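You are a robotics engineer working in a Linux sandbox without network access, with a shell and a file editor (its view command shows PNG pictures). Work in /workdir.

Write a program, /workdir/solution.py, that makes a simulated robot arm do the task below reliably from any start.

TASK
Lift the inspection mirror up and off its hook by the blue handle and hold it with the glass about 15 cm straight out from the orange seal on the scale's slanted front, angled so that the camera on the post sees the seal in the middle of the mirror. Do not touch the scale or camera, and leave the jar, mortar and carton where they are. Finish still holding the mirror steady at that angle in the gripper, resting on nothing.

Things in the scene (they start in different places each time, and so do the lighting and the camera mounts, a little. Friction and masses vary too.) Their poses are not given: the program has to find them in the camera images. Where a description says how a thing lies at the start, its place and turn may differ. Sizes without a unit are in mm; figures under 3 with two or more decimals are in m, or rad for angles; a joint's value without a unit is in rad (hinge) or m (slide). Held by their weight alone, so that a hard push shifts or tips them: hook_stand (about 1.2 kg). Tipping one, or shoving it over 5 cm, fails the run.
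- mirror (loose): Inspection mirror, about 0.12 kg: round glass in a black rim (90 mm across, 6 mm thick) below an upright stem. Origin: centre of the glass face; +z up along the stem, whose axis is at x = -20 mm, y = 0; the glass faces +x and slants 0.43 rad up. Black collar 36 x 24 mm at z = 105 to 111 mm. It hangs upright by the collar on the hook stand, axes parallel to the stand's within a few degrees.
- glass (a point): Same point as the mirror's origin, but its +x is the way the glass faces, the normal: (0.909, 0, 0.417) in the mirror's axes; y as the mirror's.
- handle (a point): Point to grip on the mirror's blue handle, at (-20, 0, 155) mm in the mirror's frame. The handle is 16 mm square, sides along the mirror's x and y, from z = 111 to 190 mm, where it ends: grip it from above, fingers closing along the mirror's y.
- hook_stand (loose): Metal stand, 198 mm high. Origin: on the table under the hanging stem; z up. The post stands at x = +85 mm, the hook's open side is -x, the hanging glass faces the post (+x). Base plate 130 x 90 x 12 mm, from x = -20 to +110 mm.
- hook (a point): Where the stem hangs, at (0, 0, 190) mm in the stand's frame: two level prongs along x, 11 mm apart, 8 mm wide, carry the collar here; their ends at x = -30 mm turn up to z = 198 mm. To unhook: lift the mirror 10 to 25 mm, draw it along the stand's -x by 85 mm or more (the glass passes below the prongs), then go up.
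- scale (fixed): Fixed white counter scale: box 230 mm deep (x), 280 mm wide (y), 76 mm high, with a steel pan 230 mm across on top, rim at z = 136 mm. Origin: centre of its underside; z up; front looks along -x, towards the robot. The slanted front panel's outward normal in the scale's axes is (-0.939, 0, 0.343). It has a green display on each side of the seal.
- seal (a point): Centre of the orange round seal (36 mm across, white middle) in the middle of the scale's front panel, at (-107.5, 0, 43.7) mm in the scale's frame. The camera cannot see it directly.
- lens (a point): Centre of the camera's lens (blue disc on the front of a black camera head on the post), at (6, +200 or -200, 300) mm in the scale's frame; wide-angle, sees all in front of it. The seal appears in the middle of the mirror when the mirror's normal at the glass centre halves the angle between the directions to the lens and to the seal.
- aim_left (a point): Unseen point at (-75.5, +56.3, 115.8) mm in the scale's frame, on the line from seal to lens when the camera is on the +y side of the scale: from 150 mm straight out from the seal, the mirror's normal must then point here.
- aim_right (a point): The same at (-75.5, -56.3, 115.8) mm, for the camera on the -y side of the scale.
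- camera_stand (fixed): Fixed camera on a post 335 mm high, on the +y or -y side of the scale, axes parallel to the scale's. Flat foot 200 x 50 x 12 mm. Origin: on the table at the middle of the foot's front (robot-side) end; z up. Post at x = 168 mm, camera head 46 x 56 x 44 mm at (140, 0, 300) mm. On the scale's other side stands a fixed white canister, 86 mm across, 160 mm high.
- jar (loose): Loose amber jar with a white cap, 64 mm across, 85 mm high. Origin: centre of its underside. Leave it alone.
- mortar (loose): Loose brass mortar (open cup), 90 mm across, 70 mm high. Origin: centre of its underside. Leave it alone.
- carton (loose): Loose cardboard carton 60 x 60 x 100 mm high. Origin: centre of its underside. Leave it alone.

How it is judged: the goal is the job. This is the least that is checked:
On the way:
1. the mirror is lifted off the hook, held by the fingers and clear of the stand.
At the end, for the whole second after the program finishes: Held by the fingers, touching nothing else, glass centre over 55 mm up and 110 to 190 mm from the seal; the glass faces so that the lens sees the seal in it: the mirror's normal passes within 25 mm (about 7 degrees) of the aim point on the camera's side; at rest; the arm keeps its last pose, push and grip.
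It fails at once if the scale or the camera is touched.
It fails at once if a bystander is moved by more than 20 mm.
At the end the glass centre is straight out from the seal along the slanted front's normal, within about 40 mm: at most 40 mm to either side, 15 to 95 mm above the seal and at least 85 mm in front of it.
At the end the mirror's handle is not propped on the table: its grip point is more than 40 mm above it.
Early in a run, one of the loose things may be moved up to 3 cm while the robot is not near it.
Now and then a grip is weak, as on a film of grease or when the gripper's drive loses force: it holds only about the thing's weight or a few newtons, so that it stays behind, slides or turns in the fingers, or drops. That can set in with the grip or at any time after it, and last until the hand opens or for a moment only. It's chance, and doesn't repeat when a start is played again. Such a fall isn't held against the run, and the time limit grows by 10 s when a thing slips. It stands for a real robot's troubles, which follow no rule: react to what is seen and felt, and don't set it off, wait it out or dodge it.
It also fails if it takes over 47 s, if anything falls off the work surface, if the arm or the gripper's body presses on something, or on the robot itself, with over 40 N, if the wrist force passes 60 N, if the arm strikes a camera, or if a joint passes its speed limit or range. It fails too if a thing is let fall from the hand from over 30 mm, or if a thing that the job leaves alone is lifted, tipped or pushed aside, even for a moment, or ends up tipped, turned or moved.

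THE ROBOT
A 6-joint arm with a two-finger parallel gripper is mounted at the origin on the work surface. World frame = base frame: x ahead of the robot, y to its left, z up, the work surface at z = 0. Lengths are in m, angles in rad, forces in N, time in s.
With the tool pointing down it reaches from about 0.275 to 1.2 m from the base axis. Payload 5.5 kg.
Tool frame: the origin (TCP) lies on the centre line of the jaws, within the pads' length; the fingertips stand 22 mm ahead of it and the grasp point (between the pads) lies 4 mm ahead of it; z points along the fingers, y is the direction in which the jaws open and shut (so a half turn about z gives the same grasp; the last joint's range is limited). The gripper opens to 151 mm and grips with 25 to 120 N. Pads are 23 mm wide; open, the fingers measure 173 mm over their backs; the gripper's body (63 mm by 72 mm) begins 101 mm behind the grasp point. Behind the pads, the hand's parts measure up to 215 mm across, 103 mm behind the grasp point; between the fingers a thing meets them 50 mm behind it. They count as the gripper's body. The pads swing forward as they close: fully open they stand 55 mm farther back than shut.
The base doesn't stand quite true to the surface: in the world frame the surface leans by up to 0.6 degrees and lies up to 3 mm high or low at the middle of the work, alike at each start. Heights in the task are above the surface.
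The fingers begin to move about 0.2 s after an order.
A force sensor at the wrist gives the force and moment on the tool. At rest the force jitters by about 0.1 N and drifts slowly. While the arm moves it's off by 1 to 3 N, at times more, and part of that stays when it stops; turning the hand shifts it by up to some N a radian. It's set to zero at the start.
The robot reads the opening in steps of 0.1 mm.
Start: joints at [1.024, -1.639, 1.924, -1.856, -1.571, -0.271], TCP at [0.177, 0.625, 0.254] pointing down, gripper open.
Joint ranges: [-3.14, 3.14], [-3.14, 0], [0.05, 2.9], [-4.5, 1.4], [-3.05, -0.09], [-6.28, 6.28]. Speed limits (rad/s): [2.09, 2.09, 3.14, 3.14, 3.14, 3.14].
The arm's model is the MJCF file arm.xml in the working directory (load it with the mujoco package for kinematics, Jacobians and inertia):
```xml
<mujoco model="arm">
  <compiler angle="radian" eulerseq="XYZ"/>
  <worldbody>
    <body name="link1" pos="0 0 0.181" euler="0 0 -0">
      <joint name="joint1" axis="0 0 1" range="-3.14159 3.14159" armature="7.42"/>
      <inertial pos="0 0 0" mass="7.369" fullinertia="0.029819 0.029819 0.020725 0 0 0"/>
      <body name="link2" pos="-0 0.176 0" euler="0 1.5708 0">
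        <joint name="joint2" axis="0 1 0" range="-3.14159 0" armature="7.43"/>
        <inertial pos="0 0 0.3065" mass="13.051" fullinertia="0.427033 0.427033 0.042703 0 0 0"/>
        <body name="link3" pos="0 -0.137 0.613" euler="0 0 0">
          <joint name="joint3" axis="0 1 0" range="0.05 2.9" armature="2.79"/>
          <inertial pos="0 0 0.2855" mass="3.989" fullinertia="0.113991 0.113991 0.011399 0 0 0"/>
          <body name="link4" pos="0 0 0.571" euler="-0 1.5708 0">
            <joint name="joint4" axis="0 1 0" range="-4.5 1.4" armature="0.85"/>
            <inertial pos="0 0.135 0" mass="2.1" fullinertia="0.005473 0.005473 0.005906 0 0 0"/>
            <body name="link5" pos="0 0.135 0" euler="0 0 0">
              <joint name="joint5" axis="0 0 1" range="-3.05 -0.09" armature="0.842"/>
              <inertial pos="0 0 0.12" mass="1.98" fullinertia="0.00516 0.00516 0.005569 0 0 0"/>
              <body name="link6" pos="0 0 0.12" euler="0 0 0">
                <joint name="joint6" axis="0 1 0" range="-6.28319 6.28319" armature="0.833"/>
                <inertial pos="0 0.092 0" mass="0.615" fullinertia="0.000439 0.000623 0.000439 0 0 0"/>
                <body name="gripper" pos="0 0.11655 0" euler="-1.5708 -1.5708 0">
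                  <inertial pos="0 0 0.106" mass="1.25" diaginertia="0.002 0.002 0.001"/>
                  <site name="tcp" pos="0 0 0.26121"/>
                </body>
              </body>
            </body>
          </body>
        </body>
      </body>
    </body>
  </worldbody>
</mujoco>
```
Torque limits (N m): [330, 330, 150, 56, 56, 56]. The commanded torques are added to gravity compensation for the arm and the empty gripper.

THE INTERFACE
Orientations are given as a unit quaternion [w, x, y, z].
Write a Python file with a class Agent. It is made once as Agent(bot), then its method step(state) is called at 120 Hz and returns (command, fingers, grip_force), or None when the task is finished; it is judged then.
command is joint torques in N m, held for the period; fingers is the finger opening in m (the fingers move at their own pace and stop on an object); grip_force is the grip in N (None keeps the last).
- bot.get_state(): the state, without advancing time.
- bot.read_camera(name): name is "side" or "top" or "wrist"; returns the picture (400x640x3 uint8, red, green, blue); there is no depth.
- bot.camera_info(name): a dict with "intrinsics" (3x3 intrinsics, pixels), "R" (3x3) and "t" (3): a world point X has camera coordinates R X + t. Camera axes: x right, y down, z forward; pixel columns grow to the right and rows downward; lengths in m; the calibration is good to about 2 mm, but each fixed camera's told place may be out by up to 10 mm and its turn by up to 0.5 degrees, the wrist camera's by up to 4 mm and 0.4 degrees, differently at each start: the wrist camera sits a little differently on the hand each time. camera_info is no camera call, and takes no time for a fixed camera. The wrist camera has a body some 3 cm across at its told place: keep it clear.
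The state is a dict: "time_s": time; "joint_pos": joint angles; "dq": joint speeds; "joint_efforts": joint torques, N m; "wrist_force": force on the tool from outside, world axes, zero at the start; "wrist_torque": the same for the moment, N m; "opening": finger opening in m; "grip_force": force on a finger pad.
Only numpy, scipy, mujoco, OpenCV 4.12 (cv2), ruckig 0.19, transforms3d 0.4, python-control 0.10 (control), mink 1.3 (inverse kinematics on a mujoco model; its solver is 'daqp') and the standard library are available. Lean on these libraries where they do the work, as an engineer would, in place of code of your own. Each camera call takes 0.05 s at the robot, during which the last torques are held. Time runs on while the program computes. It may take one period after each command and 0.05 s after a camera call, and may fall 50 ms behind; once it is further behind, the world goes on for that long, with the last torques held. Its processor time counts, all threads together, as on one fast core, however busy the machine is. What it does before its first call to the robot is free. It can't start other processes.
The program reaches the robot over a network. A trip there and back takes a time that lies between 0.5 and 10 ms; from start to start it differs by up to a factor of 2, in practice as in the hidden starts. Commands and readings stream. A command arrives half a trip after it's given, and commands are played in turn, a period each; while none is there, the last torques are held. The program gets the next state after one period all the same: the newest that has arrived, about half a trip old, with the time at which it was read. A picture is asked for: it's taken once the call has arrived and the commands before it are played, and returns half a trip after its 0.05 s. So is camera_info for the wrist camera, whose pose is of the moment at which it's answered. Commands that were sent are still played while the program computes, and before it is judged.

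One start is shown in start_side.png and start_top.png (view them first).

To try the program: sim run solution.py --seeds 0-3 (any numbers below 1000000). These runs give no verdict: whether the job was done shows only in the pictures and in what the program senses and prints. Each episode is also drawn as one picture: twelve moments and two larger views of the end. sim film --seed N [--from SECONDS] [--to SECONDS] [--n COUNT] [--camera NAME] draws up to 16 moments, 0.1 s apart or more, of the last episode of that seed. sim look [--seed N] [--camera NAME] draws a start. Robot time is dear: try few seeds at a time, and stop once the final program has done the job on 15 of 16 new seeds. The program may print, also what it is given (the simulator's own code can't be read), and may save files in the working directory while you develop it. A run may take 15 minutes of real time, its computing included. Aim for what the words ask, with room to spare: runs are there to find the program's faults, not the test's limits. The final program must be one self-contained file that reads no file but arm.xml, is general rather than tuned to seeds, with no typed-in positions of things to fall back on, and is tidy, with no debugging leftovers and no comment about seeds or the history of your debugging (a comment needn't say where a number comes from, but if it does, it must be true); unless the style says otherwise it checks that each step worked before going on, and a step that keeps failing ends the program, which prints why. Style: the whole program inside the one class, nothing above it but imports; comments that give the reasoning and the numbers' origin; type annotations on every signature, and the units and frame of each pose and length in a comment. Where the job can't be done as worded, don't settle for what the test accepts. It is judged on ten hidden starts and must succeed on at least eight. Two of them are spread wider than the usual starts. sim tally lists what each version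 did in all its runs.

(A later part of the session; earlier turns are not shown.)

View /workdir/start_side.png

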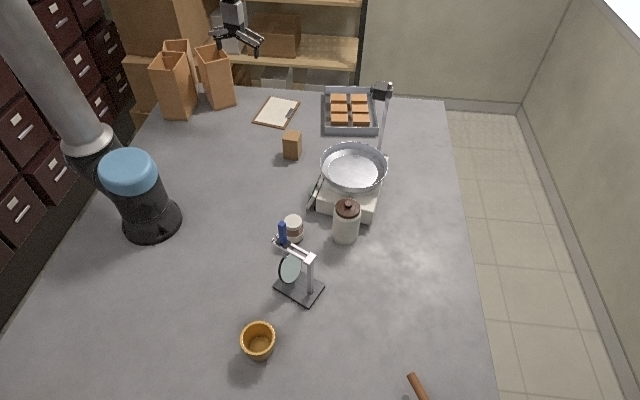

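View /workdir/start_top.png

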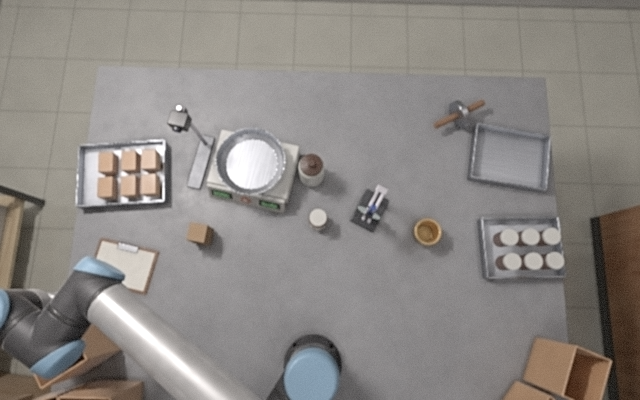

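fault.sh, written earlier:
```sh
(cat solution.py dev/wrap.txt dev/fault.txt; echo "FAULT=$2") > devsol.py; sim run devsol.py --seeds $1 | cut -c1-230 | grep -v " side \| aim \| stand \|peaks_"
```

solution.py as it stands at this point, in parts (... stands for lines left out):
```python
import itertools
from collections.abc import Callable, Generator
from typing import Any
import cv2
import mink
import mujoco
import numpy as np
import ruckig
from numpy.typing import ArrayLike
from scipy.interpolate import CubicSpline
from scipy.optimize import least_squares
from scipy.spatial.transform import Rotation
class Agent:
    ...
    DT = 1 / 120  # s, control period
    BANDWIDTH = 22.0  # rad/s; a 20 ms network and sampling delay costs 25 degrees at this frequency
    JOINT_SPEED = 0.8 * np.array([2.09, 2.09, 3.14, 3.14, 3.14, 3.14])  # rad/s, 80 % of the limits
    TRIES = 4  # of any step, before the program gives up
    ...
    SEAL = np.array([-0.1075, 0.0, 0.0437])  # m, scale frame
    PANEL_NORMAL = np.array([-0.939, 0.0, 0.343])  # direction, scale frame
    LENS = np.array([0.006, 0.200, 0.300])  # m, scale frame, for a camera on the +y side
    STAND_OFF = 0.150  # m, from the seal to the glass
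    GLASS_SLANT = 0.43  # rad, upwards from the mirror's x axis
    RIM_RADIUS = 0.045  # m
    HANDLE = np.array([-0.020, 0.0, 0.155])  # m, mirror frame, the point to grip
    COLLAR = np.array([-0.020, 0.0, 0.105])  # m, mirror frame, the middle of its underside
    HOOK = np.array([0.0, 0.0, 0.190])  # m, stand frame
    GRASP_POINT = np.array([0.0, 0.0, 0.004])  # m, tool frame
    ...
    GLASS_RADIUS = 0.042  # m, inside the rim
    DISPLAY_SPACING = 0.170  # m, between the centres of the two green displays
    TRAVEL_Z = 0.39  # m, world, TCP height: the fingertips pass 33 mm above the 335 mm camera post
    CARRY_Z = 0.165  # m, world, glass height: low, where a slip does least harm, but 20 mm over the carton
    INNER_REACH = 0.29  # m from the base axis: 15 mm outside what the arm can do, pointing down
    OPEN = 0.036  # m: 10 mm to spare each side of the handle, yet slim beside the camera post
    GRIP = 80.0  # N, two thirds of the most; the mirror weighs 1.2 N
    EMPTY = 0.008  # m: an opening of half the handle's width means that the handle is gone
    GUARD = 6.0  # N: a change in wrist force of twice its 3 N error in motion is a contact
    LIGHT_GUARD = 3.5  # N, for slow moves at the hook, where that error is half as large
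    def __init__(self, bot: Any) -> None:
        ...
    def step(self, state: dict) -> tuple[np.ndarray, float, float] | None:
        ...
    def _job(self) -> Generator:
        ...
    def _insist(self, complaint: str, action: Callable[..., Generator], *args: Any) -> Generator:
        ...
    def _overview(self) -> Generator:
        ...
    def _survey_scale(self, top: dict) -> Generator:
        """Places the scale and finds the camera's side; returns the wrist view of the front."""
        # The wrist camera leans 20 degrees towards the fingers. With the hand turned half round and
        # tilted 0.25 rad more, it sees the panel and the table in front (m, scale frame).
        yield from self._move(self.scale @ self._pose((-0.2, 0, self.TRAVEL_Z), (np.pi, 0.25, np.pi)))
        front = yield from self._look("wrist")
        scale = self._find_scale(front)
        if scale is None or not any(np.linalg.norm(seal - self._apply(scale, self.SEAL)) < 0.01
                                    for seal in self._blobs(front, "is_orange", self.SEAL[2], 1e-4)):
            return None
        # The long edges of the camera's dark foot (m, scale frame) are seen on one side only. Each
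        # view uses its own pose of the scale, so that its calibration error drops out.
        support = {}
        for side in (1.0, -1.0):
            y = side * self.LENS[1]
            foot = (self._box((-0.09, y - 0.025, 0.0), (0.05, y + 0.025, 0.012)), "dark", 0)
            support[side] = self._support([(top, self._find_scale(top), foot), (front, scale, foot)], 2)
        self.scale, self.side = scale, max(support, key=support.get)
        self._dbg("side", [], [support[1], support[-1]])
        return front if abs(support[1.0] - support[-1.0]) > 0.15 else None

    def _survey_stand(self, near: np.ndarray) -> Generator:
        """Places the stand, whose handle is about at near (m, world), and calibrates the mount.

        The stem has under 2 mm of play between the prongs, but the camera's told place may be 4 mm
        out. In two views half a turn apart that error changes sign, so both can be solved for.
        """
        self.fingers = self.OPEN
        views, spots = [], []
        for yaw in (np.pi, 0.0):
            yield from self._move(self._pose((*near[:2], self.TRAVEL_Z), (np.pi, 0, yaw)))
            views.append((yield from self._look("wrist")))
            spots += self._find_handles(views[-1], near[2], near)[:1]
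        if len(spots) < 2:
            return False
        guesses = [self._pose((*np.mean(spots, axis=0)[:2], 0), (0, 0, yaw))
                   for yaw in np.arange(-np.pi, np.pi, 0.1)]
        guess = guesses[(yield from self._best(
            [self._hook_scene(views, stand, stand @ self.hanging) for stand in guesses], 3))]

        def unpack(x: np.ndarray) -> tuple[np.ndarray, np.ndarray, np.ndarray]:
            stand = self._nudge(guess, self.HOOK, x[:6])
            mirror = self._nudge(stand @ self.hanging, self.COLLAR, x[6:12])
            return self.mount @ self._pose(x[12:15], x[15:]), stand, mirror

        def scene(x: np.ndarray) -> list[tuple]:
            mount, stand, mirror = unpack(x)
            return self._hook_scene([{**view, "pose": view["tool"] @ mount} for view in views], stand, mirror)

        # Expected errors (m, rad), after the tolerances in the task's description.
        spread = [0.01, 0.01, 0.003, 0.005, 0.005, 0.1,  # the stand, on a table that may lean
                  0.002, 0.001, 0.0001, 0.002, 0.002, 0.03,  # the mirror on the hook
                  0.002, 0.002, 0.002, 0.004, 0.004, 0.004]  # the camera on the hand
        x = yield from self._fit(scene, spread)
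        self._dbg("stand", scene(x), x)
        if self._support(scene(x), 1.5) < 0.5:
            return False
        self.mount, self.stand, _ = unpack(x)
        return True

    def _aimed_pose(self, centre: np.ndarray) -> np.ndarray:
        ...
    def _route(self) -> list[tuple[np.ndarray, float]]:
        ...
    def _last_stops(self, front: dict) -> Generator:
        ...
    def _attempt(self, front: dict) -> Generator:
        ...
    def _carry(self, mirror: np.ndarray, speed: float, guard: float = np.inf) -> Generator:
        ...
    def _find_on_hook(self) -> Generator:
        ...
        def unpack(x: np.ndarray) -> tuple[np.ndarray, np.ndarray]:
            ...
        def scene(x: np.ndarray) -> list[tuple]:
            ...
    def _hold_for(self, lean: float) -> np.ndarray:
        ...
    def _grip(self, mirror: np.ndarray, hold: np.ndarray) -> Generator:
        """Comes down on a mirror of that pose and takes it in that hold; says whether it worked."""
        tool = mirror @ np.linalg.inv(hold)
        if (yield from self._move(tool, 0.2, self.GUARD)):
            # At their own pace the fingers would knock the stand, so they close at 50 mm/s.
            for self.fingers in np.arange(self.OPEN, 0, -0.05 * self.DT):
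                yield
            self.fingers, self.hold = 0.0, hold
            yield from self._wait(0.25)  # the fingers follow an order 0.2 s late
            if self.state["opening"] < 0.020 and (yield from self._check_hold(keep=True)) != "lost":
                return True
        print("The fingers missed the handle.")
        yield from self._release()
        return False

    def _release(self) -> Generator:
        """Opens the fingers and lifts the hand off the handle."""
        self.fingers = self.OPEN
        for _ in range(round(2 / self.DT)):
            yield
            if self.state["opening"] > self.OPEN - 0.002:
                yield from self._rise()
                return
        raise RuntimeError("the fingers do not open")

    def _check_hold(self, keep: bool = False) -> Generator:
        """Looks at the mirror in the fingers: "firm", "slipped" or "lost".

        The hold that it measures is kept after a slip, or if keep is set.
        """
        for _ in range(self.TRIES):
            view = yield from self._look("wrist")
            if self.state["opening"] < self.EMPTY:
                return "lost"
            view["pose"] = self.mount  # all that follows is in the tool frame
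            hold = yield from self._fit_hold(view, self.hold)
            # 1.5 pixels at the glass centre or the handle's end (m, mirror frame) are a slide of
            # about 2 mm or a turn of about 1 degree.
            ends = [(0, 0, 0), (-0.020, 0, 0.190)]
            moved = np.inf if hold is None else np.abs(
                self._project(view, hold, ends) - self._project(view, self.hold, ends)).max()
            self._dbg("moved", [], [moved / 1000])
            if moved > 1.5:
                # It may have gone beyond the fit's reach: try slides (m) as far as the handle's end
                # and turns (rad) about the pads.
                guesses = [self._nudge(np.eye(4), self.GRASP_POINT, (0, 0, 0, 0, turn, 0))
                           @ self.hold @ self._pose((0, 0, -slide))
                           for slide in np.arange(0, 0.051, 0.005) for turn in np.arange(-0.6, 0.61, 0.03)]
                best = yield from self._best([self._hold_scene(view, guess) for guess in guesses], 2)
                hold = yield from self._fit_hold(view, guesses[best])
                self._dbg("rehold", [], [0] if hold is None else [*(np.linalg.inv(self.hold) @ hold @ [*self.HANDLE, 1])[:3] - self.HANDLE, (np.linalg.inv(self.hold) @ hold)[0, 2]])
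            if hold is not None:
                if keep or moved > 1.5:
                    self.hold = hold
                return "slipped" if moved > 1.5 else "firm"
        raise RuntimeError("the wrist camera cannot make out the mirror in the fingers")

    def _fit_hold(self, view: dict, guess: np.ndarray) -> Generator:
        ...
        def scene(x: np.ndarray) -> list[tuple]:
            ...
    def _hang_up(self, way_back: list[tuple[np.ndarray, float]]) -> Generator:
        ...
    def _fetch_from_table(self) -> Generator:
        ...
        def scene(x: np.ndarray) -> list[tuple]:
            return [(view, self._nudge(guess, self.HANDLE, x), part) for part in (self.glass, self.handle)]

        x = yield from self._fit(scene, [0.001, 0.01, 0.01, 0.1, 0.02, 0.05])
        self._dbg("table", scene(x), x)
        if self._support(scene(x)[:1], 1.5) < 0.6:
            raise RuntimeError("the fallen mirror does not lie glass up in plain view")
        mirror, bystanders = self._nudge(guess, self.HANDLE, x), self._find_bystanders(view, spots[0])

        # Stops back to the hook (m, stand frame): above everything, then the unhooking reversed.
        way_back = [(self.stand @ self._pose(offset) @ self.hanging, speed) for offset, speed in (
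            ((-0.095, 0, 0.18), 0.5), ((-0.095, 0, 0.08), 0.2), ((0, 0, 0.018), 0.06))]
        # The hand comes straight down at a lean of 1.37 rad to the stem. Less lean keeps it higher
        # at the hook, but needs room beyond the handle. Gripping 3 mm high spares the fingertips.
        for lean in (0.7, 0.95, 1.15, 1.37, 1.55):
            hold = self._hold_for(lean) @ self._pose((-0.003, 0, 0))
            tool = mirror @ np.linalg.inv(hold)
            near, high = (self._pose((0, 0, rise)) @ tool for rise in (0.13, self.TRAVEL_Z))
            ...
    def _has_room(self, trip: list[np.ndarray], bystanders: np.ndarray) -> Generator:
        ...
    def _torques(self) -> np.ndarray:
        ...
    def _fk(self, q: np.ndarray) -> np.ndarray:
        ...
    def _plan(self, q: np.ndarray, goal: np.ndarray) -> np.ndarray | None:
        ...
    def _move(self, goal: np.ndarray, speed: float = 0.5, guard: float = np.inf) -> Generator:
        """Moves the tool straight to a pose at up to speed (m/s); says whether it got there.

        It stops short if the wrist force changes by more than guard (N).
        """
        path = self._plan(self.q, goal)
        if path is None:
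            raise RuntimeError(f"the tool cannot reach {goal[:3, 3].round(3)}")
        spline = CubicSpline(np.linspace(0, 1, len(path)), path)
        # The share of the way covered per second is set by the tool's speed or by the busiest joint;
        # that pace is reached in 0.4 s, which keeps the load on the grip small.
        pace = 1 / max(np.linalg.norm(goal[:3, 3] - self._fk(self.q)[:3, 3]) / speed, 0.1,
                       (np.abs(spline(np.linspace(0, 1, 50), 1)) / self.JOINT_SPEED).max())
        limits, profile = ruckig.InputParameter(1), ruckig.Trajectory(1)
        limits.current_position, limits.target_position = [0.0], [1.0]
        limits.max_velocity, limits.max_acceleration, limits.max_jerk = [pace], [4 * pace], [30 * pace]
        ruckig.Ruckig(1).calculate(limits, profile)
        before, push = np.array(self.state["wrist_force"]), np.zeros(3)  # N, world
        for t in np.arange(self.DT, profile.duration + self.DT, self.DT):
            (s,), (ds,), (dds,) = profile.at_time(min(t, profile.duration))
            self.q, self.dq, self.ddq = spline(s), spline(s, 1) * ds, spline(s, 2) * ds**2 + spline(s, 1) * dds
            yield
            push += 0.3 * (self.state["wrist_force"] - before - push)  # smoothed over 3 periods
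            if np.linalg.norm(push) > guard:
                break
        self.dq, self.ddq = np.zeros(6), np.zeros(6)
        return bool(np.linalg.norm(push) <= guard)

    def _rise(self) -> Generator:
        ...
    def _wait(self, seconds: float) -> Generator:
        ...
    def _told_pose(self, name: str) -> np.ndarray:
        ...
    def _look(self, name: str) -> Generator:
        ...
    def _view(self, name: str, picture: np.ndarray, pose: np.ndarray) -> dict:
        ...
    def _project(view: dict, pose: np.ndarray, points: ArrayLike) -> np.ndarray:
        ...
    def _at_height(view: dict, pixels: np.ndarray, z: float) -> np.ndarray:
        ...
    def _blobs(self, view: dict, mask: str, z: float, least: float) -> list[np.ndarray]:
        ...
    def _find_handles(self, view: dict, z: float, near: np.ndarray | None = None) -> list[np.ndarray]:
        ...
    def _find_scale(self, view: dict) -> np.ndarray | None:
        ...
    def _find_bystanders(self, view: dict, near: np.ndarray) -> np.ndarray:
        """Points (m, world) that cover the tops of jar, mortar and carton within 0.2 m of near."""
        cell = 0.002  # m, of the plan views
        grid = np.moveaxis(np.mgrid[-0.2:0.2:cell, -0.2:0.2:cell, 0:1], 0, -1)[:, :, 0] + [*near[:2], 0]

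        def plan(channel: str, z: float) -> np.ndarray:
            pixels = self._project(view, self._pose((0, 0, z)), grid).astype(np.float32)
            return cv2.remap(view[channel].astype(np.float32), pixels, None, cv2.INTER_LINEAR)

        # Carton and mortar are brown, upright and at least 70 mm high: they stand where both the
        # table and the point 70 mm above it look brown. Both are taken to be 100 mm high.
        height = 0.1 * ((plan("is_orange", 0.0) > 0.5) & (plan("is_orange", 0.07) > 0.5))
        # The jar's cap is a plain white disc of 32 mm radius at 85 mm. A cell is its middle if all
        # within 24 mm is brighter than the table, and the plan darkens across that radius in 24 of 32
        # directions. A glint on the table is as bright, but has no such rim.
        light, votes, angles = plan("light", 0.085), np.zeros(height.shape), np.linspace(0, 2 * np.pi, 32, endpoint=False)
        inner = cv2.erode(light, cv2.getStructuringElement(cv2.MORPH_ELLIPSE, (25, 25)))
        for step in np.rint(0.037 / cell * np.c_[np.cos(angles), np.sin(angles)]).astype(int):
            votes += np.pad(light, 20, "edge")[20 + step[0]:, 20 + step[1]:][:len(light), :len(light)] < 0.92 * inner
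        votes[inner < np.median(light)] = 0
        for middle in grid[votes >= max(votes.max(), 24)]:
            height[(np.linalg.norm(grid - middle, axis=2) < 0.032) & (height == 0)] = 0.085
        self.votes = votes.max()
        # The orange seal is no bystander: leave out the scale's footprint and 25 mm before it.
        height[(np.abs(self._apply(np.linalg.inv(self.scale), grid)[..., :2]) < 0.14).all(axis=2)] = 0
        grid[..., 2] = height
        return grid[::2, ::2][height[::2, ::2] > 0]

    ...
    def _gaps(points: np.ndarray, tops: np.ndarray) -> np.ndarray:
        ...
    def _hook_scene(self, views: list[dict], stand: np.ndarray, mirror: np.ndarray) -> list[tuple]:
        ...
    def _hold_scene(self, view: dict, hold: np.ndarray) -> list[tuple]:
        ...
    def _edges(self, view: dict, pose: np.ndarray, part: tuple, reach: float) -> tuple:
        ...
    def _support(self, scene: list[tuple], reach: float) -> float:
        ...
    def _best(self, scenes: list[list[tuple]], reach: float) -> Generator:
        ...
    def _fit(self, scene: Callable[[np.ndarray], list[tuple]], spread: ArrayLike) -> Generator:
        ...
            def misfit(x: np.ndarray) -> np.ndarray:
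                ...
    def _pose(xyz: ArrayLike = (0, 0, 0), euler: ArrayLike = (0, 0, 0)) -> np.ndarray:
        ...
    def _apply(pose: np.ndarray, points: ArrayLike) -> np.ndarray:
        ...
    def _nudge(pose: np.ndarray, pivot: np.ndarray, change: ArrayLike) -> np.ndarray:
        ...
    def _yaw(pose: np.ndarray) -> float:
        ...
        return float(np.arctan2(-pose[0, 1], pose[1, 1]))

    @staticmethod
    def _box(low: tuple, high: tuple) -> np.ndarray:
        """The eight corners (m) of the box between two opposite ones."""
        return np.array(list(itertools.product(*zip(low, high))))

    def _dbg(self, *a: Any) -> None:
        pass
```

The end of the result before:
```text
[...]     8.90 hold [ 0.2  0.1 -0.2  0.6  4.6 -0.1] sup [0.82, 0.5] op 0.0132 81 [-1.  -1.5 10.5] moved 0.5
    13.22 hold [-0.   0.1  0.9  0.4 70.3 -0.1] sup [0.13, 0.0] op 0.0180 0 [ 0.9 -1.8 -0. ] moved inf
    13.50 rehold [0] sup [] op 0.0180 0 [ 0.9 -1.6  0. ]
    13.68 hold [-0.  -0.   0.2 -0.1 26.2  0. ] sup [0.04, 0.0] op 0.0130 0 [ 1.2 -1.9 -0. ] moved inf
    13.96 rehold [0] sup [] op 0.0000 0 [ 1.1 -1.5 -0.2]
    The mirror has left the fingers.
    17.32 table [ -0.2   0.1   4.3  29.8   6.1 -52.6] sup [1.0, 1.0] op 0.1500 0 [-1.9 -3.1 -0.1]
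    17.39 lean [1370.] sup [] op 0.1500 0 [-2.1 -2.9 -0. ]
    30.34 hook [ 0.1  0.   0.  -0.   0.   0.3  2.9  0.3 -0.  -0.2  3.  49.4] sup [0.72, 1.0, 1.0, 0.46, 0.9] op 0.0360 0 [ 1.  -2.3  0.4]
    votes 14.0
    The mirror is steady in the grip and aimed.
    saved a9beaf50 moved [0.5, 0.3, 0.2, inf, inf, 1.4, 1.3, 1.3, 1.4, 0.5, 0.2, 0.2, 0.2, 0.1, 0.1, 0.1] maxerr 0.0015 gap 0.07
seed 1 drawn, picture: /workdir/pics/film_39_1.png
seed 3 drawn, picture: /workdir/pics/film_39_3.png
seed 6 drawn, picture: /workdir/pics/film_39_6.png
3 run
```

```bash
cd /workdir; sh dev/fault.sh 7 "[(3.0,99,0.0153)]" | grep -v hook; sh dev/fault.sh 8 "[(5.5,99,0.0156)]"| grep -v hook;  sh dev/fault.sh 9 "[(1.3,99,0.01545)]"| grep -v hook
```

```text
seed 7: ran (20.1 s)
  peaks (forces smoothed over 0.04 s; joint_speed as a share of its limit): {'wrist_N': 10.93, 'joint_speed': 0.8}
  printed:
    9.18 hold [ 0.4  0.2 -0.7  0.9  4.5 -0.6] sup [0.84, 0.79] op 0.0132 81 [-1.2  1.1 10.8] moved 1.2
    votes 32.0
    The mirror is steady in the grip and aimed.
    saved 456f8d00 moved [1.2, 0.1, 0.3, 0.3, 0.4, 0.4, 0.5, 0.4] maxerr 0.0014 gap 0.07
seed 7 drawn, picture: /workdir/pics/film_40_7.png
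1 run
seed 8: ran (18.6 s)
  peaks (forces smoothed over 0.04 s; joint_speed as a share of its limit): {'wrist_N': 9.67, 'joint_speed': 0.8}
  printed:
    9.03 hold [ 0.1  0.3 -0.4  1.5  6.1 -1.6] sup [0.82, 0.43] op 0.0132 80 [-1.6  4.7  9.6] moved 0.7
    votes 27.0
    The mirror is steady in the grip and aimed.
    saved 2d4668fc moved [0.7, 0.2, 0.5, 0.5, 0.2, 0.2, 0.3, 0.4] maxerr 0.0013 gap 0.07
seed 8 drawn, picture: /workdir/pics/film_41_8.png
1 run
seed 9: ran (18.25 s)
  peaks (forces smoothed over 0.04 s; joint_speed as a share of its limit): {'wrist_N': 9.7, 'joint_speed': 0.8}
  printed:
    9.17 hold [0.2 0.2 0.4 0.8 6.9 0.1] sup [0.86, 0.43] op 0.0132 81 [-3.2  0.4  9.8] moved 0.7
    votes 23.0
    The mirror is steady in the grip and aimed.
    saved 29644a52 moved [0.7, 0.4, 0.5, 0.2, 0.3, 0.3, 0.3] maxerr 0.0014 gap 0.07
seed 9 drawn, picture: /workdir/pics/film_42_9.png
1 run
```

```bash
cd /workdir; python - <<'E'
import pickle
for n in '456f8d00 2d4668fc 29644a52'.split(): print(pickle.load(open(f'dev/r_{n}.pkl','rb'))['log'][-1,19:])
E
sh dev/fault.sh 7 "[(3.0,99,0.01593)]" | grep -v hook; sh dev/fault.sh 8 "[(5.5,99,0.01596)]"| grep -v hook
```

```text
[1.53680000e-02 1.78526464e+01]
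[0.015707   9.94427338]
[ 0.015481   13.64436507]
seed 7: ran (20.1 s)
  peaks (forces smoothed over 0.04 s; joint_speed as a share of its limit): {'wrist_N': 10.93, 'joint_speed': 0.8}
  printed:
    9.18 hold [ 0.4  0.2 -0.7  0.9  4.5 -0.6] sup [0.84, 0.79] op 0.0132 81 [-1.2  1.1 10.8] moved 1.2
    votes 32.0
    The mirror is steady in the grip and aimed.
    saved 456f8d00 moved [1.2, 0.1, 0.3, 0.3, 0.4, 0.4, 0.5, 0.5] maxerr 0.0014 gap 0.07
seed 7 drawn, picture: /workdir/pics/film_43_7.png
1 run
seed 8: ran (37.13 s)
  peaks (forces smoothed over 0.04 s; joint_speed as a share of its limit): {'wrist_N': 9.98, 'joint_speed': 0.8}
  printed:
    9.03 hold [ 0.1  0.3 -0.4  1.5  6.1 -1.6] sup [0.82, 0.43] op 0.0132 80 [-1.6  4.7  9.6] moved 0.7
    votes 27.0
    15.29 hold [-0.1  0.1  3.6  0.4 15.5  0.6] sup [0.12, 0.38] op 0.0159 1 [-0.6  2.1 -0.3] moved inf
    15.57 rehold [   2.2    0.    -5.6 -316.6] sup [] op 0.0159 1 [-0.6  2.1 -0.4]
    16.28 hold [  0.   -0.   -1.6  -0.  -28.5   0.1] sup [0.03, 0.5] op 0.0159 1 [-0.1  2.2 -0. ] moved inf
    16.56 rehold [   1.8    0.    -2.1 -191.1] sup [] op 0.0159 1 [-0.1  2.4  0.1]
    The grip is weak: hanging the mirror up to grip it afresh.
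    17.53 hold [-0.1  0.1  5.7  0.3 29.9  0.1] sup [0.04, 0.36] op 0.0159 1 [-0.3  2.4 -0.3] moved inf
    17.81 rehold [ -2.2   0.   -4.1 182.3] sup [] op 0.0159 1 [-0.4  2.3 -0.1]
    19.48 hold [  0.3   0.1  -2.5   0.5 -20.3  -0.1] sup [0.97, 0.62] op 0.0159 1 [-0.3  4.  -0.4] moved 3.7
    19.76 rehold [  0.6   0.   -2.6 -20.4] sup [] op 0.0159 1 [-0.1  3.8 -0.4]
    20.57 hold [ 0.3  0.1  0.2  0.5 33.2  0.8] sup [1.0, 0.85] op 0.0159 1 [ 0.1  3.5 -0.5] moved 4.1
    20.85 rehold [-0.2 -0.   0.2 33.3] sup [] op 0.0159 1 [-0.2  3.5 -0.2]
    votes 27.0
    The mirror is steady in the grip and aimed.
    saved 2d4668fc moved [0.7, 0.2, 0.5, 0.5, 0.2, inf, inf, inf, 3.7, 4.1, 0.7, 1.1, 0.3, 0.4, 0.5, 0.2, 0.1, 0.2, 0.1] maxerr 0.0013 gap 0.07
seed 8 drawn, picture: /workdir/pics/film_44_8.png
1 run
```

```bash
cd /workdir; python - <<'E'
import re
s=open('solution.py').read()
def rep(a,b):
    global s
    assert s.count(a)==1,a
    s=s.replace(a,b)
rep('''
    def _dbg(self, *a: Any) -> None:
        pass
''','')
s=''.join(l for l in s.splitlines(True) if 'self._dbg(' not in l and 'self.votes' not in l)
rep('''        self.fingers = self.OPEN
        views, spots = [], []
''','''        views, spots = [], []
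''')
rep('''        self.mount, self.stand, _ = unpack(x)
''','''        self.mount, self.stand, _ = unpack(x)
        self.fingers = self.OPEN  # until now wide open, so as not to hide a stand that has been moved
''')
rep('''        tool = mirror @ np.linalg.inv(hold)
        if (yield from self._move(tool, 0.2, self.GUARD)):
''','''        yield from self._ready_fingers()
        if (yield from self._move(mirror @ np.linalg.inv(hold), 0.2, self.GUARD)):
''')
rep('''            for self.fingers in np.arange(self.OPEN, 0, -0.05 * self.DT):
                yield
''','''            for opening in np.arange(self.OPEN, 0, -0.05 * self.DT):
                self.fingers = float(opening)
                yield
''')
rep('''            if self.state["opening"] < 0.020 and (yield''','''            closed = self.state["opening"] < 0.020  # m: the handle's 16 mm, with 4 mm to spare
            if closed and (yield''')
i=s.index("    def _release"); j=s.index("    def _check_hold")
s=s[:i]+'''    def _ready_fingers(self) -> Generator:
        """Sets the fingers to the opening for the handle, and waits up to 2 s for them to be there."""
        self.fingers = self.OPEN
        for _ in range(round(2 / self.DT)):
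            if abs(self.state["opening"] - self.OPEN) < 0.002:
                return
            yield
        raise RuntimeError("the fingers do not follow their order")

    def _release(self) -> Generator:
        """Opens the fingers and lifts the hand off the handle."""
        yield from self._ready_fingers()
        yield from self._rise()

'''+s[j:]
rep('''            if np.linalg.norm(push) > guard:
                break
''','''            if np.linalg.norm(push) > guard:
                break
            # Half the 60 N that the wrist may take, or ten times the usual tracking error (rad).
            if np.linalg.norm(push) > 30 or np.abs(self.q - self.state["joint_pos"]).max() > 0.02:
                raise RuntimeError("the arm has run into something")
''')
open('solution.py','w').write(s)
E
awk 'length>116{print FILENAME": "FNR": "length}' solution.py; cat -n solution.py | sed -n 1,480p
```

```text
solution.py: 667: 121
solution.py: 685: 122
solution.py: 688: 117
solution.py: 729: 120
     1	import itertools
     2	from collections.abc import Callable, Generator
     3	from typing import Any
     4	
     5	import cv2
     6	import mink
     7	import mujoco
     8	import numpy as np
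     9	import ruckig
    10	from numpy.typing import ArrayLike
    11	from scipy.interpolate import CubicSpline
    12	from scipy.optimize import least_squares
    13	from scipy.spatial.transform import Rotation
    14	
    15	
    16	class Agent:
    17	    """Takes the inspection mirror off its hook and shows the scale's seal to the camera.
    18	
    19	    The top camera finds the scale and the handle roughly, the wrist camera finds them exactly.
    20	    The mirror is then carried along a route of stops, and at each stop the wrist camera measures
    21	    how it sits in the fingers. If the grip is bad, the mirror is hung up and gripped afresh.
    22	
    23	    Units are m, rad, N and s; places in a picture are in pixels. A pose is a 4x4 matrix that maps
    24	    a thing's own frame (as the task defines it) to the world frame, unless another is named.
    25	    A view is a picture's colour channels with the camera's intrinsics and pose. A part is a convex
    26	    shape to look for: (corners in its thing's frame, the channel in which it is brighter than its
    27	    surroundings, the axis along which its usable edges run or None for all edges).
    28	    Whatever takes time is a generator that yields once per control period.
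    29	    """
    30	
    31	    DT = 1 / 120  # s, control period
    32	    BANDWIDTH = 22.0  # rad/s; a 20 ms network and sampling delay costs 25 degrees at this frequency
    33	    JOINT_SPEED = 0.8 * np.array([2.09, 2.09, 3.14, 3.14, 3.14, 3.14])  # rad/s, 80 % of the limits
    34	    TRIES = 4  # of any step, before the program gives up
    35	
    36	    # From the task's description.
    37	    SEAL = np.array([-0.1075, 0.0, 0.0437])  # m, scale frame
    38	    PANEL_NORMAL = np.array([-0.939, 0.0, 0.343])  # direction, scale frame
    39	    LENS = np.array([0.006, 0.200, 0.300])  # m, scale frame, for a camera on the +y side
    40	    STAND_OFF = 0.150  # m, from the seal to the glass
    41	    GLASS_SLANT = 0.43  # rad, upwards from the mirror's x axis
    42	    RIM_RADIUS = 0.045  # m
    43	    HANDLE = np.array([-0.020, 0.0, 0.155])  # m, mirror frame, the point to grip
    44	    COLLAR = np.array([-0.020, 0.0, 0.105])  # m, mirror frame, the middle of its underside
    45	    HOOK = np.array([0.0, 0.0, 0.190])  # m, stand frame
    46	    GRASP_POINT = np.array([0.0, 0.0, 0.004])  # m, tool frame
    47	
    48	    # Measured in the camera pictures.
    49	    GLASS_RADIUS = 0.042  # m, inside the rim
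    50	    DISPLAY_SPACING = 0.170  # m, between the centres of the two green displays
    51	
    52	    TRAVEL_Z = 0.39  # m, world, TCP height: the fingertips pass 33 mm above the 335 mm camera post
    53	    CARRY_Z = 0.165  # m, world, glass height: low, where a slip does least harm, but 20 mm over the carton
    54	    INNER_REACH = 0.29  # m from the base axis: 15 mm outside what the arm can do, pointing down
    55	    OPEN = 0.036  # m: 10 mm to spare each side of the handle, yet slim beside the camera post
    56	    GRIP = 80.0  # N, two thirds of the most; the mirror weighs 1.2 N
    57	    EMPTY = 0.008  # m: an opening of half the handle's width means that the handle is gone
    58	    GUARD = 6.0  # N: a change in wrist force of twice its 3 N error in motion is a contact
    59	    LIGHT_GUARD = 3.5  # N, for slow moves at the hook, where that error is half as large
    60	
    61	    def __init__(self, bot: Any) -> None:
    62	        self.bot = bot
    63	        # Gravity is compensated by the robot and the joint ranges are kept by the inverse
    64	        # kinematics, so the model is left with inertia alone.
    65	        self.model = mujoco.MjModel.from_xml_path("arm.xml")
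    66	        self.model.opt.gravity[:] = 0
    67	        self.model.opt.disableflags |= mujoco.mjtDisableBit.mjDSBL_CONSTRAINT
    68	        self.data = mujoco.MjData(self.model)
    69	        self.ik_state = mink.Configuration(self.model)
    70	        self.ik_task = mink.FrameTask("tcp", "site", position_cost=1.0, orientation_cost=0.3)
    71	        self.ik_limits = [mink.ConfigurationLimit(self.model, min_distance_from_limits=0.05)]
    72	
    73	        # Parts of the mirror (m, mirror frame). In the grip, a finger hides one side of the
    74	        # handle, so only the edges across its ends are used then.
    75	        angle = np.linspace(0, 2 * np.pi, 48, endpoint=False)
    76	        disc = self.GLASS_RADIUS * np.c_[0 * angle, np.cos(angle), np.sin(angle)]
    77	        handle = self._box((-0.028, -0.008, 0.111), (-0.012, 0.008, 0.190))
    78	        self.glass = (self._apply(self._pose(euler=(0, -self.GLASS_SLANT, 0)), disc), "light", None)
    79	        self.handle, self.handle_ends = (handle, "blue", None), (handle, "blue", 1)
    80	        # Parts of the stand (m, stand frame): base plate, and prongs between collar and post.
    81	        self.stand_parts = [
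    82	            (self._box((-0.020, -0.045, 0.0), (0.110, 0.045, 0.012)), "dark", None),
    83	            (self._box((0.020, 0.0055, 0.186), (0.070, 0.0135, 0.190)), "light", 0),
    84	            (self._box((0.020, -0.0135, 0.186), (0.070, -0.0055, 0.190)), "light", 0)]
    85	        self.hanging = self._pose(self.HOOK - self.COLLAR)  # the mirror's pose in the stand frame
    86	
    87	        self.state = bot.get_state()
    88	        self.q = np.array(self.state["joint_pos"])  # rad, the joints' set point
    89	        self.dq, self.ddq, self.integral = np.zeros(6), np.zeros(6), np.zeros(6)
    90	        self.fingers = self.state["opening"]  # m, as commanded
    91	        self.intrinsics = {name: np.array(bot.camera_info(name)["intrinsics"])
    92	                           for name in ("top", "side", "wrist")}
    93	        # The wrist camera's pose in the tool frame: as told, until it is calibrated at the stand.
    94	        self.mount = np.linalg.inv(self._fk(self.q)) @ self._told_pose("wrist")
    95	        self.scale: np.ndarray  # pose
    96	        self.side: float  # +1 or -1: the side of the scale (its y) on which the camera stands
    97	        self.stand: np.ndarray  # pose
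    98	        self.hold: np.ndarray  # the mirror's pose in the tool frame
    99	        self.job = self._job()
   100	
   101	    def step(self, state: dict) -> tuple[np.ndarray, float, float] | None:
   102	        """Advances the job by one period; gives torques (N m), opening (m) and grip (N)."""
   103	        self.state = state
   104	        try:
   105	            next(self.job)
   106	        except StopIteration:
   107	            return None
   108	        except RuntimeError as reason:
   109	            print(f"Giving up: {reason}.")
   110	            return None
   111	        return self._torques(), self.fingers, self.GRIP
   112	
   113	    # ------------------------------------------------------------------ the job
   114	
   115	    def _job(self) -> Generator:
   116	        """The whole task."""
   117	        top, handle = yield from self._insist(
   118	            "the top camera cannot find the scale and the blue handle", self._overview)
   119	        yield from self._rise()
   120	        front = yield from self._insist(
   121	            "the wrist camera cannot make out the seal and the camera post", self._survey_scale, top)
   122	        # The stand is measured last and from close by, since it may be moved early in a run.
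   123	        yield from self._insist("the wrist camera cannot make out the stand", self._survey_stand, handle)
   124	        front["pose"] = front["tool"] @ self.mount
   125	        if (scale := self._find_scale(front)) is not None:
   126	            self.scale = scale
   127	        yield from self._insist("the mirror would not stay in the grip", self._attempt, front)
   128	        print("The mirror is steady in the grip and aimed.")
   129	
   130	    def _insist(self, complaint: str, action: Callable[..., Generator], *args: Any) -> Generator:
   131	        """Repeats a step until it returns something, and ends the program if it keeps failing."""
   132	        for _ in range(self.TRIES):
   133	            if result := (yield from action(*args)):
   134	                return result
   135	        raise RuntimeError(complaint)
   136	
   137	    def _overview(self) -> Generator:
   138	        """Places the scale roughly; returns the top view and the handle's middle (m, world)."""
   139	        top = yield from self._look("top")
   140	        self.scale = self._find_scale(top)
   141	        handles = self._find_handles(top, (self.HOOK - self.COLLAR + self.HANDLE)[2])
   142	        return (top, handles[0]) if self.scale is not None and handles else None
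   143	
   144	    def _survey_scale(self, top: dict) -> Generator:
   145	        """Places the scale and finds the camera's side; returns the wrist view of the front."""
   146	        # The wrist camera leans 20 degrees towards the fingers. With the hand turned half round and
   147	        # tilted 0.25 rad more, it sees the panel and the table in front (m, scale frame).
   148	        yield from self._move(self.scale @ self._pose((-0.2, 0, self.TRAVEL_Z), (np.pi, 0.25, np.pi)))
   149	        front = yield from self._look("wrist")
   150	        scale = self._find_scale(front)
   151	        if scale is None or not any(np.linalg.norm(seal - self._apply(scale, self.SEAL)) < 0.01
   152	                                    for seal in self._blobs(front, "is_orange", self.SEAL[2], 1e-4)):
   153	            return None
   154	        # The long edges of the camera's dark foot (m, scale frame) are seen on one side only. Each
   155	        # view uses its own pose of the scale, so that its calibration error drops out.
   156	        support = {}
   157	        for side in (1.0, -1.0):
   158	            y = side * self.LENS[1]
   159	            foot = (self._box((-0.09, y - 0.025, 0.0), (0.05, y + 0.025, 0.012)), "dark", 0)
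   160	            support[side] = self._support([(top, self._find_scale(top), foot), (front, scale, foot)], 2)
   161	        self.scale, self.side = scale, max(support, key=support.get)
   162	        return front if abs(support[1.0] - support[-1.0]) > 0.15 else None
   163	
   164	    def _survey_stand(self, near: np.ndarray) -> Generator:
   165	        """Places the stand, whose handle is about at near (m, world), and calibrates the mount.
   166	
   167	        The stem has under 2 mm of play between the prongs, but the camera's told place may be 4 mm
   168	        out. In two views half a turn apart that error changes sign, so both can be solved for.
   169	        """
   170	        views, spots = [], []
   171	        for yaw in (np.pi, 0.0):
   172	            yield from self._move(self._pose((*near[:2], self.TRAVEL_Z), (np.pi, 0, yaw)))
   173	            views.append((yield from self._look("wrist")))
   174	            spots += self._find_handles(views[-1], near[2], near)[:1]
   175	        if len(spots) < 2:
   176	            return False
   177	        guesses = [self._pose((*np.mean(spots, axis=0)[:2], 0), (0, 0, yaw))
   178	                   for yaw in np.arange(-np.pi, np.pi, 0.1)]
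   179	        guess = guesses[(yield from self._best(
   180	            [self._hook_scene(views, stand, stand @ self.hanging) for stand in guesses], 3))]
   181	
   182	        def unpack(x: np.ndarray) -> tuple[np.ndarray, np.ndarray, np.ndarray]:
   183	            stand = self._nudge(guess, self.HOOK, x[:6])
   184	            mirror = self._nudge(stand @ self.hanging, self.COLLAR, x[6:12])
   185	            return self.mount @ self._pose(x[12:15], x[15:]), stand, mirror
   186	
   187	        def scene(x: np.ndarray) -> list[tuple]:
   188	            mount, stand, mirror = unpack(x)
   189	            return self._hook_scene([{**view, "pose": view["tool"] @ mount} for view in views], stand, mirror)
   190	
   191	        # Expected errors (m, rad), after the tolerances in the task's description.
   192	        spread = [0.01, 0.01, 0.003, 0.005, 0.005, 0.1,  # the stand, on a table that may lean
   193	                  0.002, 0.001, 0.0001, 0.002, 0.002, 0.03,  # the mirror on the hook
   194	                  0.002, 0.002, 0.002, 0.004, 0.004, 0.004]  # the camera on the hand
   195	        x = yield from self._fit(scene, spread)
   196	        if self._support(scene(x), 1.5) < 0.5:
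   197	            return False
   198	        self.mount, self.stand, _ = unpack(x)
   199	        self.fingers = self.OPEN  # until now wide open, so as not to hide a stand that has been moved
   200	        return True
   201	
   202	    def _aimed_pose(self, centre: np.ndarray) -> np.ndarray:
   203	        """The mirror's pose at centre (m, scale frame) whose normal halves the angle from seal to lens."""
   204	        normal = sum((point - centre) / np.linalg.norm(point - centre)
   205	                     for point in (self.LENS * [1, self.side, 1], self.SEAL))
   206	        pitch = self.GLASS_SLANT - np.arctan2(normal[2], np.hypot(*normal[:2]))
   207	        return self.scale @ self._pose(centre, (0, pitch, np.arctan2(normal[1], normal[0])))
   208	
   209	    def _route(self) -> list[tuple[np.ndarray, float]]:
   210	        """The stops from the hook to a lookout near the goal, as (the mirror's pose, speed in m/s)."""
   211	        # Offsets in m, stand frame. The lift takes the collar over the prongs' 8 mm high ends. The
   212	        # 95 mm draw also rises, so that the rim passes over a jar or mortar behind the stand; the
   213	        # top of the glass is 20 mm past the prongs' ends when it reaches their level.
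   214	        along = (np.linalg.inv(self.stand @ self.hanging) @ self._fk(self.q) @ self.hold)[0, 3]
   215	        lifted, drawn = (self.stand @ self._pose(offset) @ self.hanging
   216	                         for offset in ((along, 0, 0.018), (-0.095, 0, self.CARRY_Z - self.hanging[2, 3])))
   217	        # Back away to 200 mm in front of the scale's centre, which is clear of the camera post, the
   218	        # canister and the pan, and only then go across.
   219	        back = 0.2 + self._apply(np.linalg.inv(self.scale), drawn[:3, 3])[0]
   220	        corner = drawn[:3, 3] - max(back, 0) * self.scale[:3, 0]
   221	        # From 70 mm short of the goal the wrist camera looks straight down on it, past the mirror.
   222	        # The glass is kept 0.32 m from the base axis, well outside the arm's inner reach.
   223	        goal = self._aimed_pose(self.SEAL + self.STAND_OFF * self.PANEL_NORMAL)
   224	        lookout = goal[:3, 3] - 0.07 * self.scale[:3, 0]
   225	        lookout[:2] *= max(0.32 / np.hypot(*lookout[:2]), 1)
   226	        # If the way across leads past the stand (m, stand frame), go over it: 100 mm higher.
< truncated lines 231-257 >
...3, 7), (0, 0.01, 0.02))
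   254	        for shift in sorted(shifts, key=np.linalg.norm):
   255	            if np.linalg.norm(shift) >= best_cost:
   256	                break
   257	            centre = nominal + shift[0] * self.PANEL_NORMAL + [0, *shift[1:]]
   258	            if np.linalg.norm(centre - self.SEAL) > 0.183:
   259	                continue
   260	            pose = self._aimed_pose(centre)
   261	            room = self._gaps(self._apply(pose, rim), tops).min()
   262	            sight = self._gaps(np.vstack([np.linspace(pose[:3, 3], end, 20) for end in (seal, lens)]), tops).min()
   263	            cost = np.linalg.norm(shift) + 10 * max(0.015 - room, 0) + 5 * max(0.01 - sight, 0)
   264	            if cost < best_cost:
   265	                best_cost, best_room, best = cost, room, pose
   266	            yield
   267	        if best_room < 0.004:
   268	            raise RuntimeError("a bystander leaves no room for the mirror in front of the seal")
   269	        above = self._pose((0, 0, self.stand[2, 3] + self.CARRY_Z - best[2, 3])) @ best
   270	        return [(above, 0.15), (best, 0.1)]
   271	
   272	    def _attempt(self, front: dict) -> Generator:
   273	        """One try from the hook to the aimed pose; says whether the mirror is now held there."""
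   274	        mirror = yield from self._find_on_hook()
   275	        if mirror is None:
   276	            print("The mirror is not on its hook: looking for it on the table.")
   277	            yield from self._fetch_from_table()
   278	            return False
   279	        if not (yield from self._grip(mirror, self._hold_for(0.0))):
   280	            return False
   281	        route = self._route()
   282	        lookout, stop, slips, bumps = len(route) - 1, 0, 0, 0
   283	        while stop < len(route):
   284	            # The first lift releases the pads' downward push on the hook, which would trip a guard.
   285	            free = yield from self._carry(*route[stop], np.inf if stop == 0 else self.GUARD)
   286	            held = yield from self._check_hold()
   287	            if free and held == "firm" and stop == lookout + 2:
   288	                yield from self._wait(0.4)  # a second look tells a steady mirror from a creeping one
   289	                held = yield from self._check_hold()
   290	            if held == "lost":
   291	                print("The mirror has left the fingers.")
   292	                yield from self._release()
   293	                if stop > 1:  # it was already off the hook, so it cannot have fallen back on to it
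   294	                    yield from self._fetch_from_table()
   295	                return False
   296	            slips, bumps = slips + (held == "slipped"), bumps + (not free)
   297	            # Over the hook a new grip costs little, so any doubt is enough. Farther on, one slip is
   298	            # made good by moving to the same stop with the new hold; a second means a weak grip.
   299	            if slips > 1 or stop == 0 and (slips or self.state["grip_force"] < self.GRIP / 2):
   300	                print("The grip is weak: hanging the mirror up to grip it afresh.")
   301	                yield from self._hang_up(route[:stop][::-1])
   302	                return False
   303	            if not free:
   304	                print("The mirror met something: backing off.")
   305	                yield from self._carry(*route[stop - 1])
   306	                if bumps > 1:
   307	                    raise RuntimeError("something is in the mirror's way")
   308	                stop = min(stop - 1, lookout)
   309	            elif held == "firm":
   310	                if stop == lookout:
   311	                    route[lookout + 1:] = yield from self._last_stops(front)
   312	                stop += 1
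   313	        return True
   314	
   315	    def _carry(self, mirror: np.ndarray, speed: float, guard: float = np.inf) -> Generator:
   316	        """As _move, but to a pose of the mirror in its present hold."""
   317	        return (yield from self._move(mirror @ np.linalg.inv(self.hold), speed, guard))
   318	
   319	    def _find_on_hook(self) -> Generator:
   320	        """Looks from above the hook and updates the stand; returns the mirror's pose, or None."""
   321	        handle = self._apply(self.stand @ self.hanging, self.HANDLE)
   322	        yield from self._move(self._pose((*handle[:2], self.TRAVEL_Z), (np.pi, 0, self._yaw(self.stand))))
   323	        view = yield from self._look("wrist")
   324	        spots = self._find_handles(view, handle[2], handle)
   325	        # A mirror that slipped may have come down anywhere along the prongs.
   326	        along = self._apply(np.linalg.inv(self.stand), spots[0])[0] if spots else 0.0
   327	
   328	        def unpack(x: np.ndarray) -> tuple[np.ndarray, np.ndarray]:
   329	            stand = self._nudge(self.stand, self.HOOK, x[:6])
   330	            return stand, self._nudge(stand @ self._pose((along, 0, 0)) @ self.hanging, self.COLLAR, x[6:])
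   331	
   332	        def scene(x: np.ndarray) -> list[tuple]:
   333	            return self._hook_scene([view], *unpack(x))[:None if spots else len(self.stand_parts)]
   334	
   335	        # Expected errors (m, rad) of the stand, which can only have slid, and of the mirror on it.
   336	        x = yield from self._fit(scene, [0.005, 0.005, 0.0002, 0.0005, 0.0005, 0.05,
   337	                                         0.005, 0.001, 0.0005, 0.005, 0.02, 0.05])
   338	        stand, mirror = unpack(x)
   339	        if self._support([(view, stand, part) for part in self.stand_parts], 1.5) > 0.4:
   340	            self.stand = stand
   341	        return mirror if spots and self._support([(view, mirror, self.glass)], 1.5) > 0.4 else None
   342	
   343	    def _hold_for(self, lean: float) -> np.ndarray:
   344	        """The mirror's pose in the tool frame, for a hand that leans (rad) to the glass's side."""
   345	        tool = self._pose(self.HANDLE, (np.pi, lean, 0)) @ self._pose(-self.GRASP_POINT)
   346	        return np.linalg.inv(tool)
   347	
   348	    def _grip(self, mirror: np.ndarray, hold: np.ndarray) -> Generator:
   349	        """Comes down on a mirror of that pose and takes it in that hold; says whether it worked."""
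   350	        yield from self._ready_fingers()
   351	        if (yield from self._move(mirror @ np.linalg.inv(hold), 0.2, self.GUARD)):
   352	            # At their own pace the fingers would knock the stand, so they close at 50 mm/s.
   353	            for opening in np.arange(self.OPEN, 0, -0.05 * self.DT):
   354	                self.fingers = float(opening)
   355	                yield
   356	            self.fingers, self.hold = 0.0, hold
   357	            yield from self._wait(0.25)  # the fingers follow an order 0.2 s late
   358	            closed = self.state["opening"] < 0.020  # m: the handle's 16 mm, with 4 mm to spare
   359	            if closed and (yield from self._check_hold(keep=True)) != "lost":
   360	                return True
   361	        print("The fingers missed the handle.")
   362	        yield from self._release()
   363	        return False
   364	
   365	    def _ready_fingers(self) -> Generator:
   366	        """Sets the fingers to the opening for the handle, and waits up to 2 s for them to be there."""
   367	        self.fingers = self.OPEN
   368	        for _ in range(round(2 / self.DT)):
   369	            if abs(self.state["opening"] - self.OPEN) < 0.002:
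   370	                return
   371	            yield
   372	        raise RuntimeError("the fingers do not follow their order")
   373	
   374	    def _release(self) -> Generator:
   375	        """Opens the fingers and lifts the hand off the handle."""
   376	        yield from self._ready_fingers()
   377	        yield from self._rise()
   378	
   379	    def _check_hold(self, keep: bool = False) -> Generator:
   380	        """Looks at the mirror in the fingers: "firm", "slipped" or "lost".
   381	
   382	        The hold that it measures is kept after a slip, or if keep is set.
   383	        """
   384	        for _ in range(self.TRIES):
   385	            view = yield from self._look("wrist")
   386	            if self.state["opening"] < self.EMPTY:
   387	                return "lost"
   388	            view["pose"] = self.mount  # all that follows is in the tool frame
   389	            hold = yield from self._fit_hold(view, self.hold)
   390	            # 1.5 pixels at the glass centre or the handle's end (m, mirror frame) are a slide of
   391	            # about 2 mm or a turn of about 1 degree.
   392	            ends = [(0, 0, 0), (-0.020, 0, 0.190)]
   393	            moved = np.inf if hold is None else np.abs(
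   394	                self._project(view, hold, ends) - self._project(view, self.hold, ends)).max()
   395	            if moved > 1.5:
   396	                # It may have gone beyond the fit's reach: try slides (m) as far as the handle's end
   397	                # and turns (rad) about the pads.
   398	                guesses = [self._nudge(np.eye(4), self.GRASP_POINT, (0, 0, 0, 0, turn, 0))
   399	                           @ self.hold @ self._pose((0, 0, -slide))
   400	                           for slide in np.arange(0, 0.051, 0.005) for turn in np.arange(-0.6, 0.61, 0.03)]
   401	                best = yield from self._best([self._hold_scene(view, guess) for guess in guesses], 2)
   402	                hold = yield from self._fit_hold(view, guesses[best])
   403	            if hold is not None:
   404	                if keep or moved > 1.5:
   405	                    self.hold = hold
   406	                return "slipped" if moved > 1.5 else "firm"
   407	        raise RuntimeError("the wrist camera cannot make out the mirror in the fingers")
   408	
   409	    def _fit_hold(self, view: dict, guess: np.ndarray) -> Generator:
   410	        """The mirror's pose in the tool frame, near a guess; None if the glass is not seen there."""
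   411	        pads = self._apply(np.linalg.inv(guess), self.GRASP_POINT)  # m, mirror frame
   412	
   413	        def scene(x: np.ndarray) -> list[tuple]:
   414	            return self._hold_scene(view, self._nudge(guess, pads, x))
   415	
   416	        # Between flat pads the mirror can only slide in its x-z plane and turn about its y. The other
   417	        # three parameters (m, rad) take up what is left of the camera's error, and are dropped.
   418	        x = yield from self._fit(scene, [0.001, 0.001, 0.01, 0.005, 0.1, 0.01])
   419	        return self._nudge(guess, pads, x * [1, 0, 1, 0, 1, 0]) if self._support(scene(x)[:1], 1.5) > 0.5 else None
   420	
   421	    # ------------------------------------------------------------------ recovery
   422	
   423	    def _hang_up(self, way_back: list[tuple[np.ndarray, float]]) -> Generator:
   424	        """Carries the mirror along these stops (as in _route), sets it on the hook and lets go."""
   425	        for stop, (pose, speed) in enumerate(way_back, 1):
   426	            # The last leg threads the stem between the prongs, and stops if it meets their ends.
   427	            threading = stop == len(way_back)
   428	            if not (yield from self._carry(pose, max(speed, 0.1), self.LIGHT_GUARD if threading else np.inf)):
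   429	                raise RuntimeError("the stem does not go between the prongs")
   430	            if (yield from self._check_hold()) == "lost":
   431	                break
   432	        else:
   433	            # Down until the collar is felt to land, at most 3 mm below where it should.
   434	            yield from self._carry(self._pose((0, 0, -0.003)) @ self.stand @ self.hanging, 0.04, self.LIGHT_GUARD)
   435	        yield from self._release()
   436	
   437	    def _fetch_from_table(self) -> Generator:
   438	        """Picks up a fallen mirror and hangs it on the hook, where it can be gripped from above."""
   439	        # Glass up, it rests on its collar and on the rim by the stem: that raises the stem by
   440	        # 0.2 rad and puts the handle's point 27 mm above the table.
   441	        height = self.stand[2, 3] + 0.027
   442	        spots = []
   443	        for name in ("side", "top"):
   444	            spots = spots or self._find_handles((yield from self._look(name)), height)
   445	        if not spots:
   446	            raise RuntimeError("the mirror has fallen out of sight")
   447	        # Look from no nearer to the base than 0.34 m, with the fingers wide open, out of the way.
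   448	        bearing, radius = np.arctan2(spots[0][1], spots[0][0]), max(np.hypot(*spots[0][:2]), 0.34)
   449	        self.fingers = 0.15
   450	        yield from self._move(self._pose(euler=(0, 0, bearing))
   451	                              @ self._pose((radius, 0, self.TRAVEL_Z), (np.pi, 0, np.pi)))
   452	        view = yield from self._look("wrist")
   453	        self.fingers = self.OPEN
   454	        spots = self._find_handles(view, height, spots[0])
   455	        if not spots:
   456	            return
   457	        guesses = [self._pose(spots[0], (0, 0.2 - np.pi / 2, yaw)) @ self._pose(-self.HANDLE)
   458	                   for yaw in np.arange(-np.pi, np.pi, 0.05)]
   459	        guess = guesses[(yield from self._best([[(view, g, self.glass)] for g in guesses], 4))]
   460	
   461	        def scene(x: np.ndarray) -> list[tuple]:
   462	            return [(view, self._nudge(guess, self.HANDLE, x), part) for part in (self.glass, self.handle)]
   463	
   464	        x = yield from self._fit(scene, [0.001, 0.01, 0.01, 0.1, 0.02, 0.05])
   465	        if self._support(scene(x)[:1], 1.5) < 0.6:
   466	            raise RuntimeError("the fallen mirror does not lie glass up in plain view")
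   467	        mirror, bystanders = self._nudge(guess, self.HANDLE, x), self._find_bystanders(view, spots[0])
   468	
   469	        # Stops back to the hook (m, stand frame): above everything, then the unhooking reversed.
   470	        way_back = [(self.stand @ self._pose(offset) @ self.hanging, speed) for offset, speed in (
   471	            ((-0.095, 0, 0.18), 0.5), ((-0.095, 0, 0.08), 0.2), ((0, 0, 0.018), 0.06))]
   472	        # The hand comes straight down at a lean of 1.37 rad to the stem. Less lean keeps it higher
   473	        # at the hook, but needs room beyond the handle. Gripping 3 mm high spares the fingertips.
   474	        for lean in (0.7, 0.95, 1.15, 1.37, 1.55):
   475	            hold = self._hold_for(lean) @ self._pose((-0.003, 0, 0))
   476	            tool = mirror @ np.linalg.inv(hold)
   477	            near, high = (self._pose((0, 0, rise)) @ tool for rise in (0.13, self.TRAVEL_Z))
   478	            trip = [near, tool, high] + [pose @ np.linalg.inv(hold) for pose, _ in way_back]
   479	            if (yield from self._has_room(trip, bystanders)):
   480	                break
```

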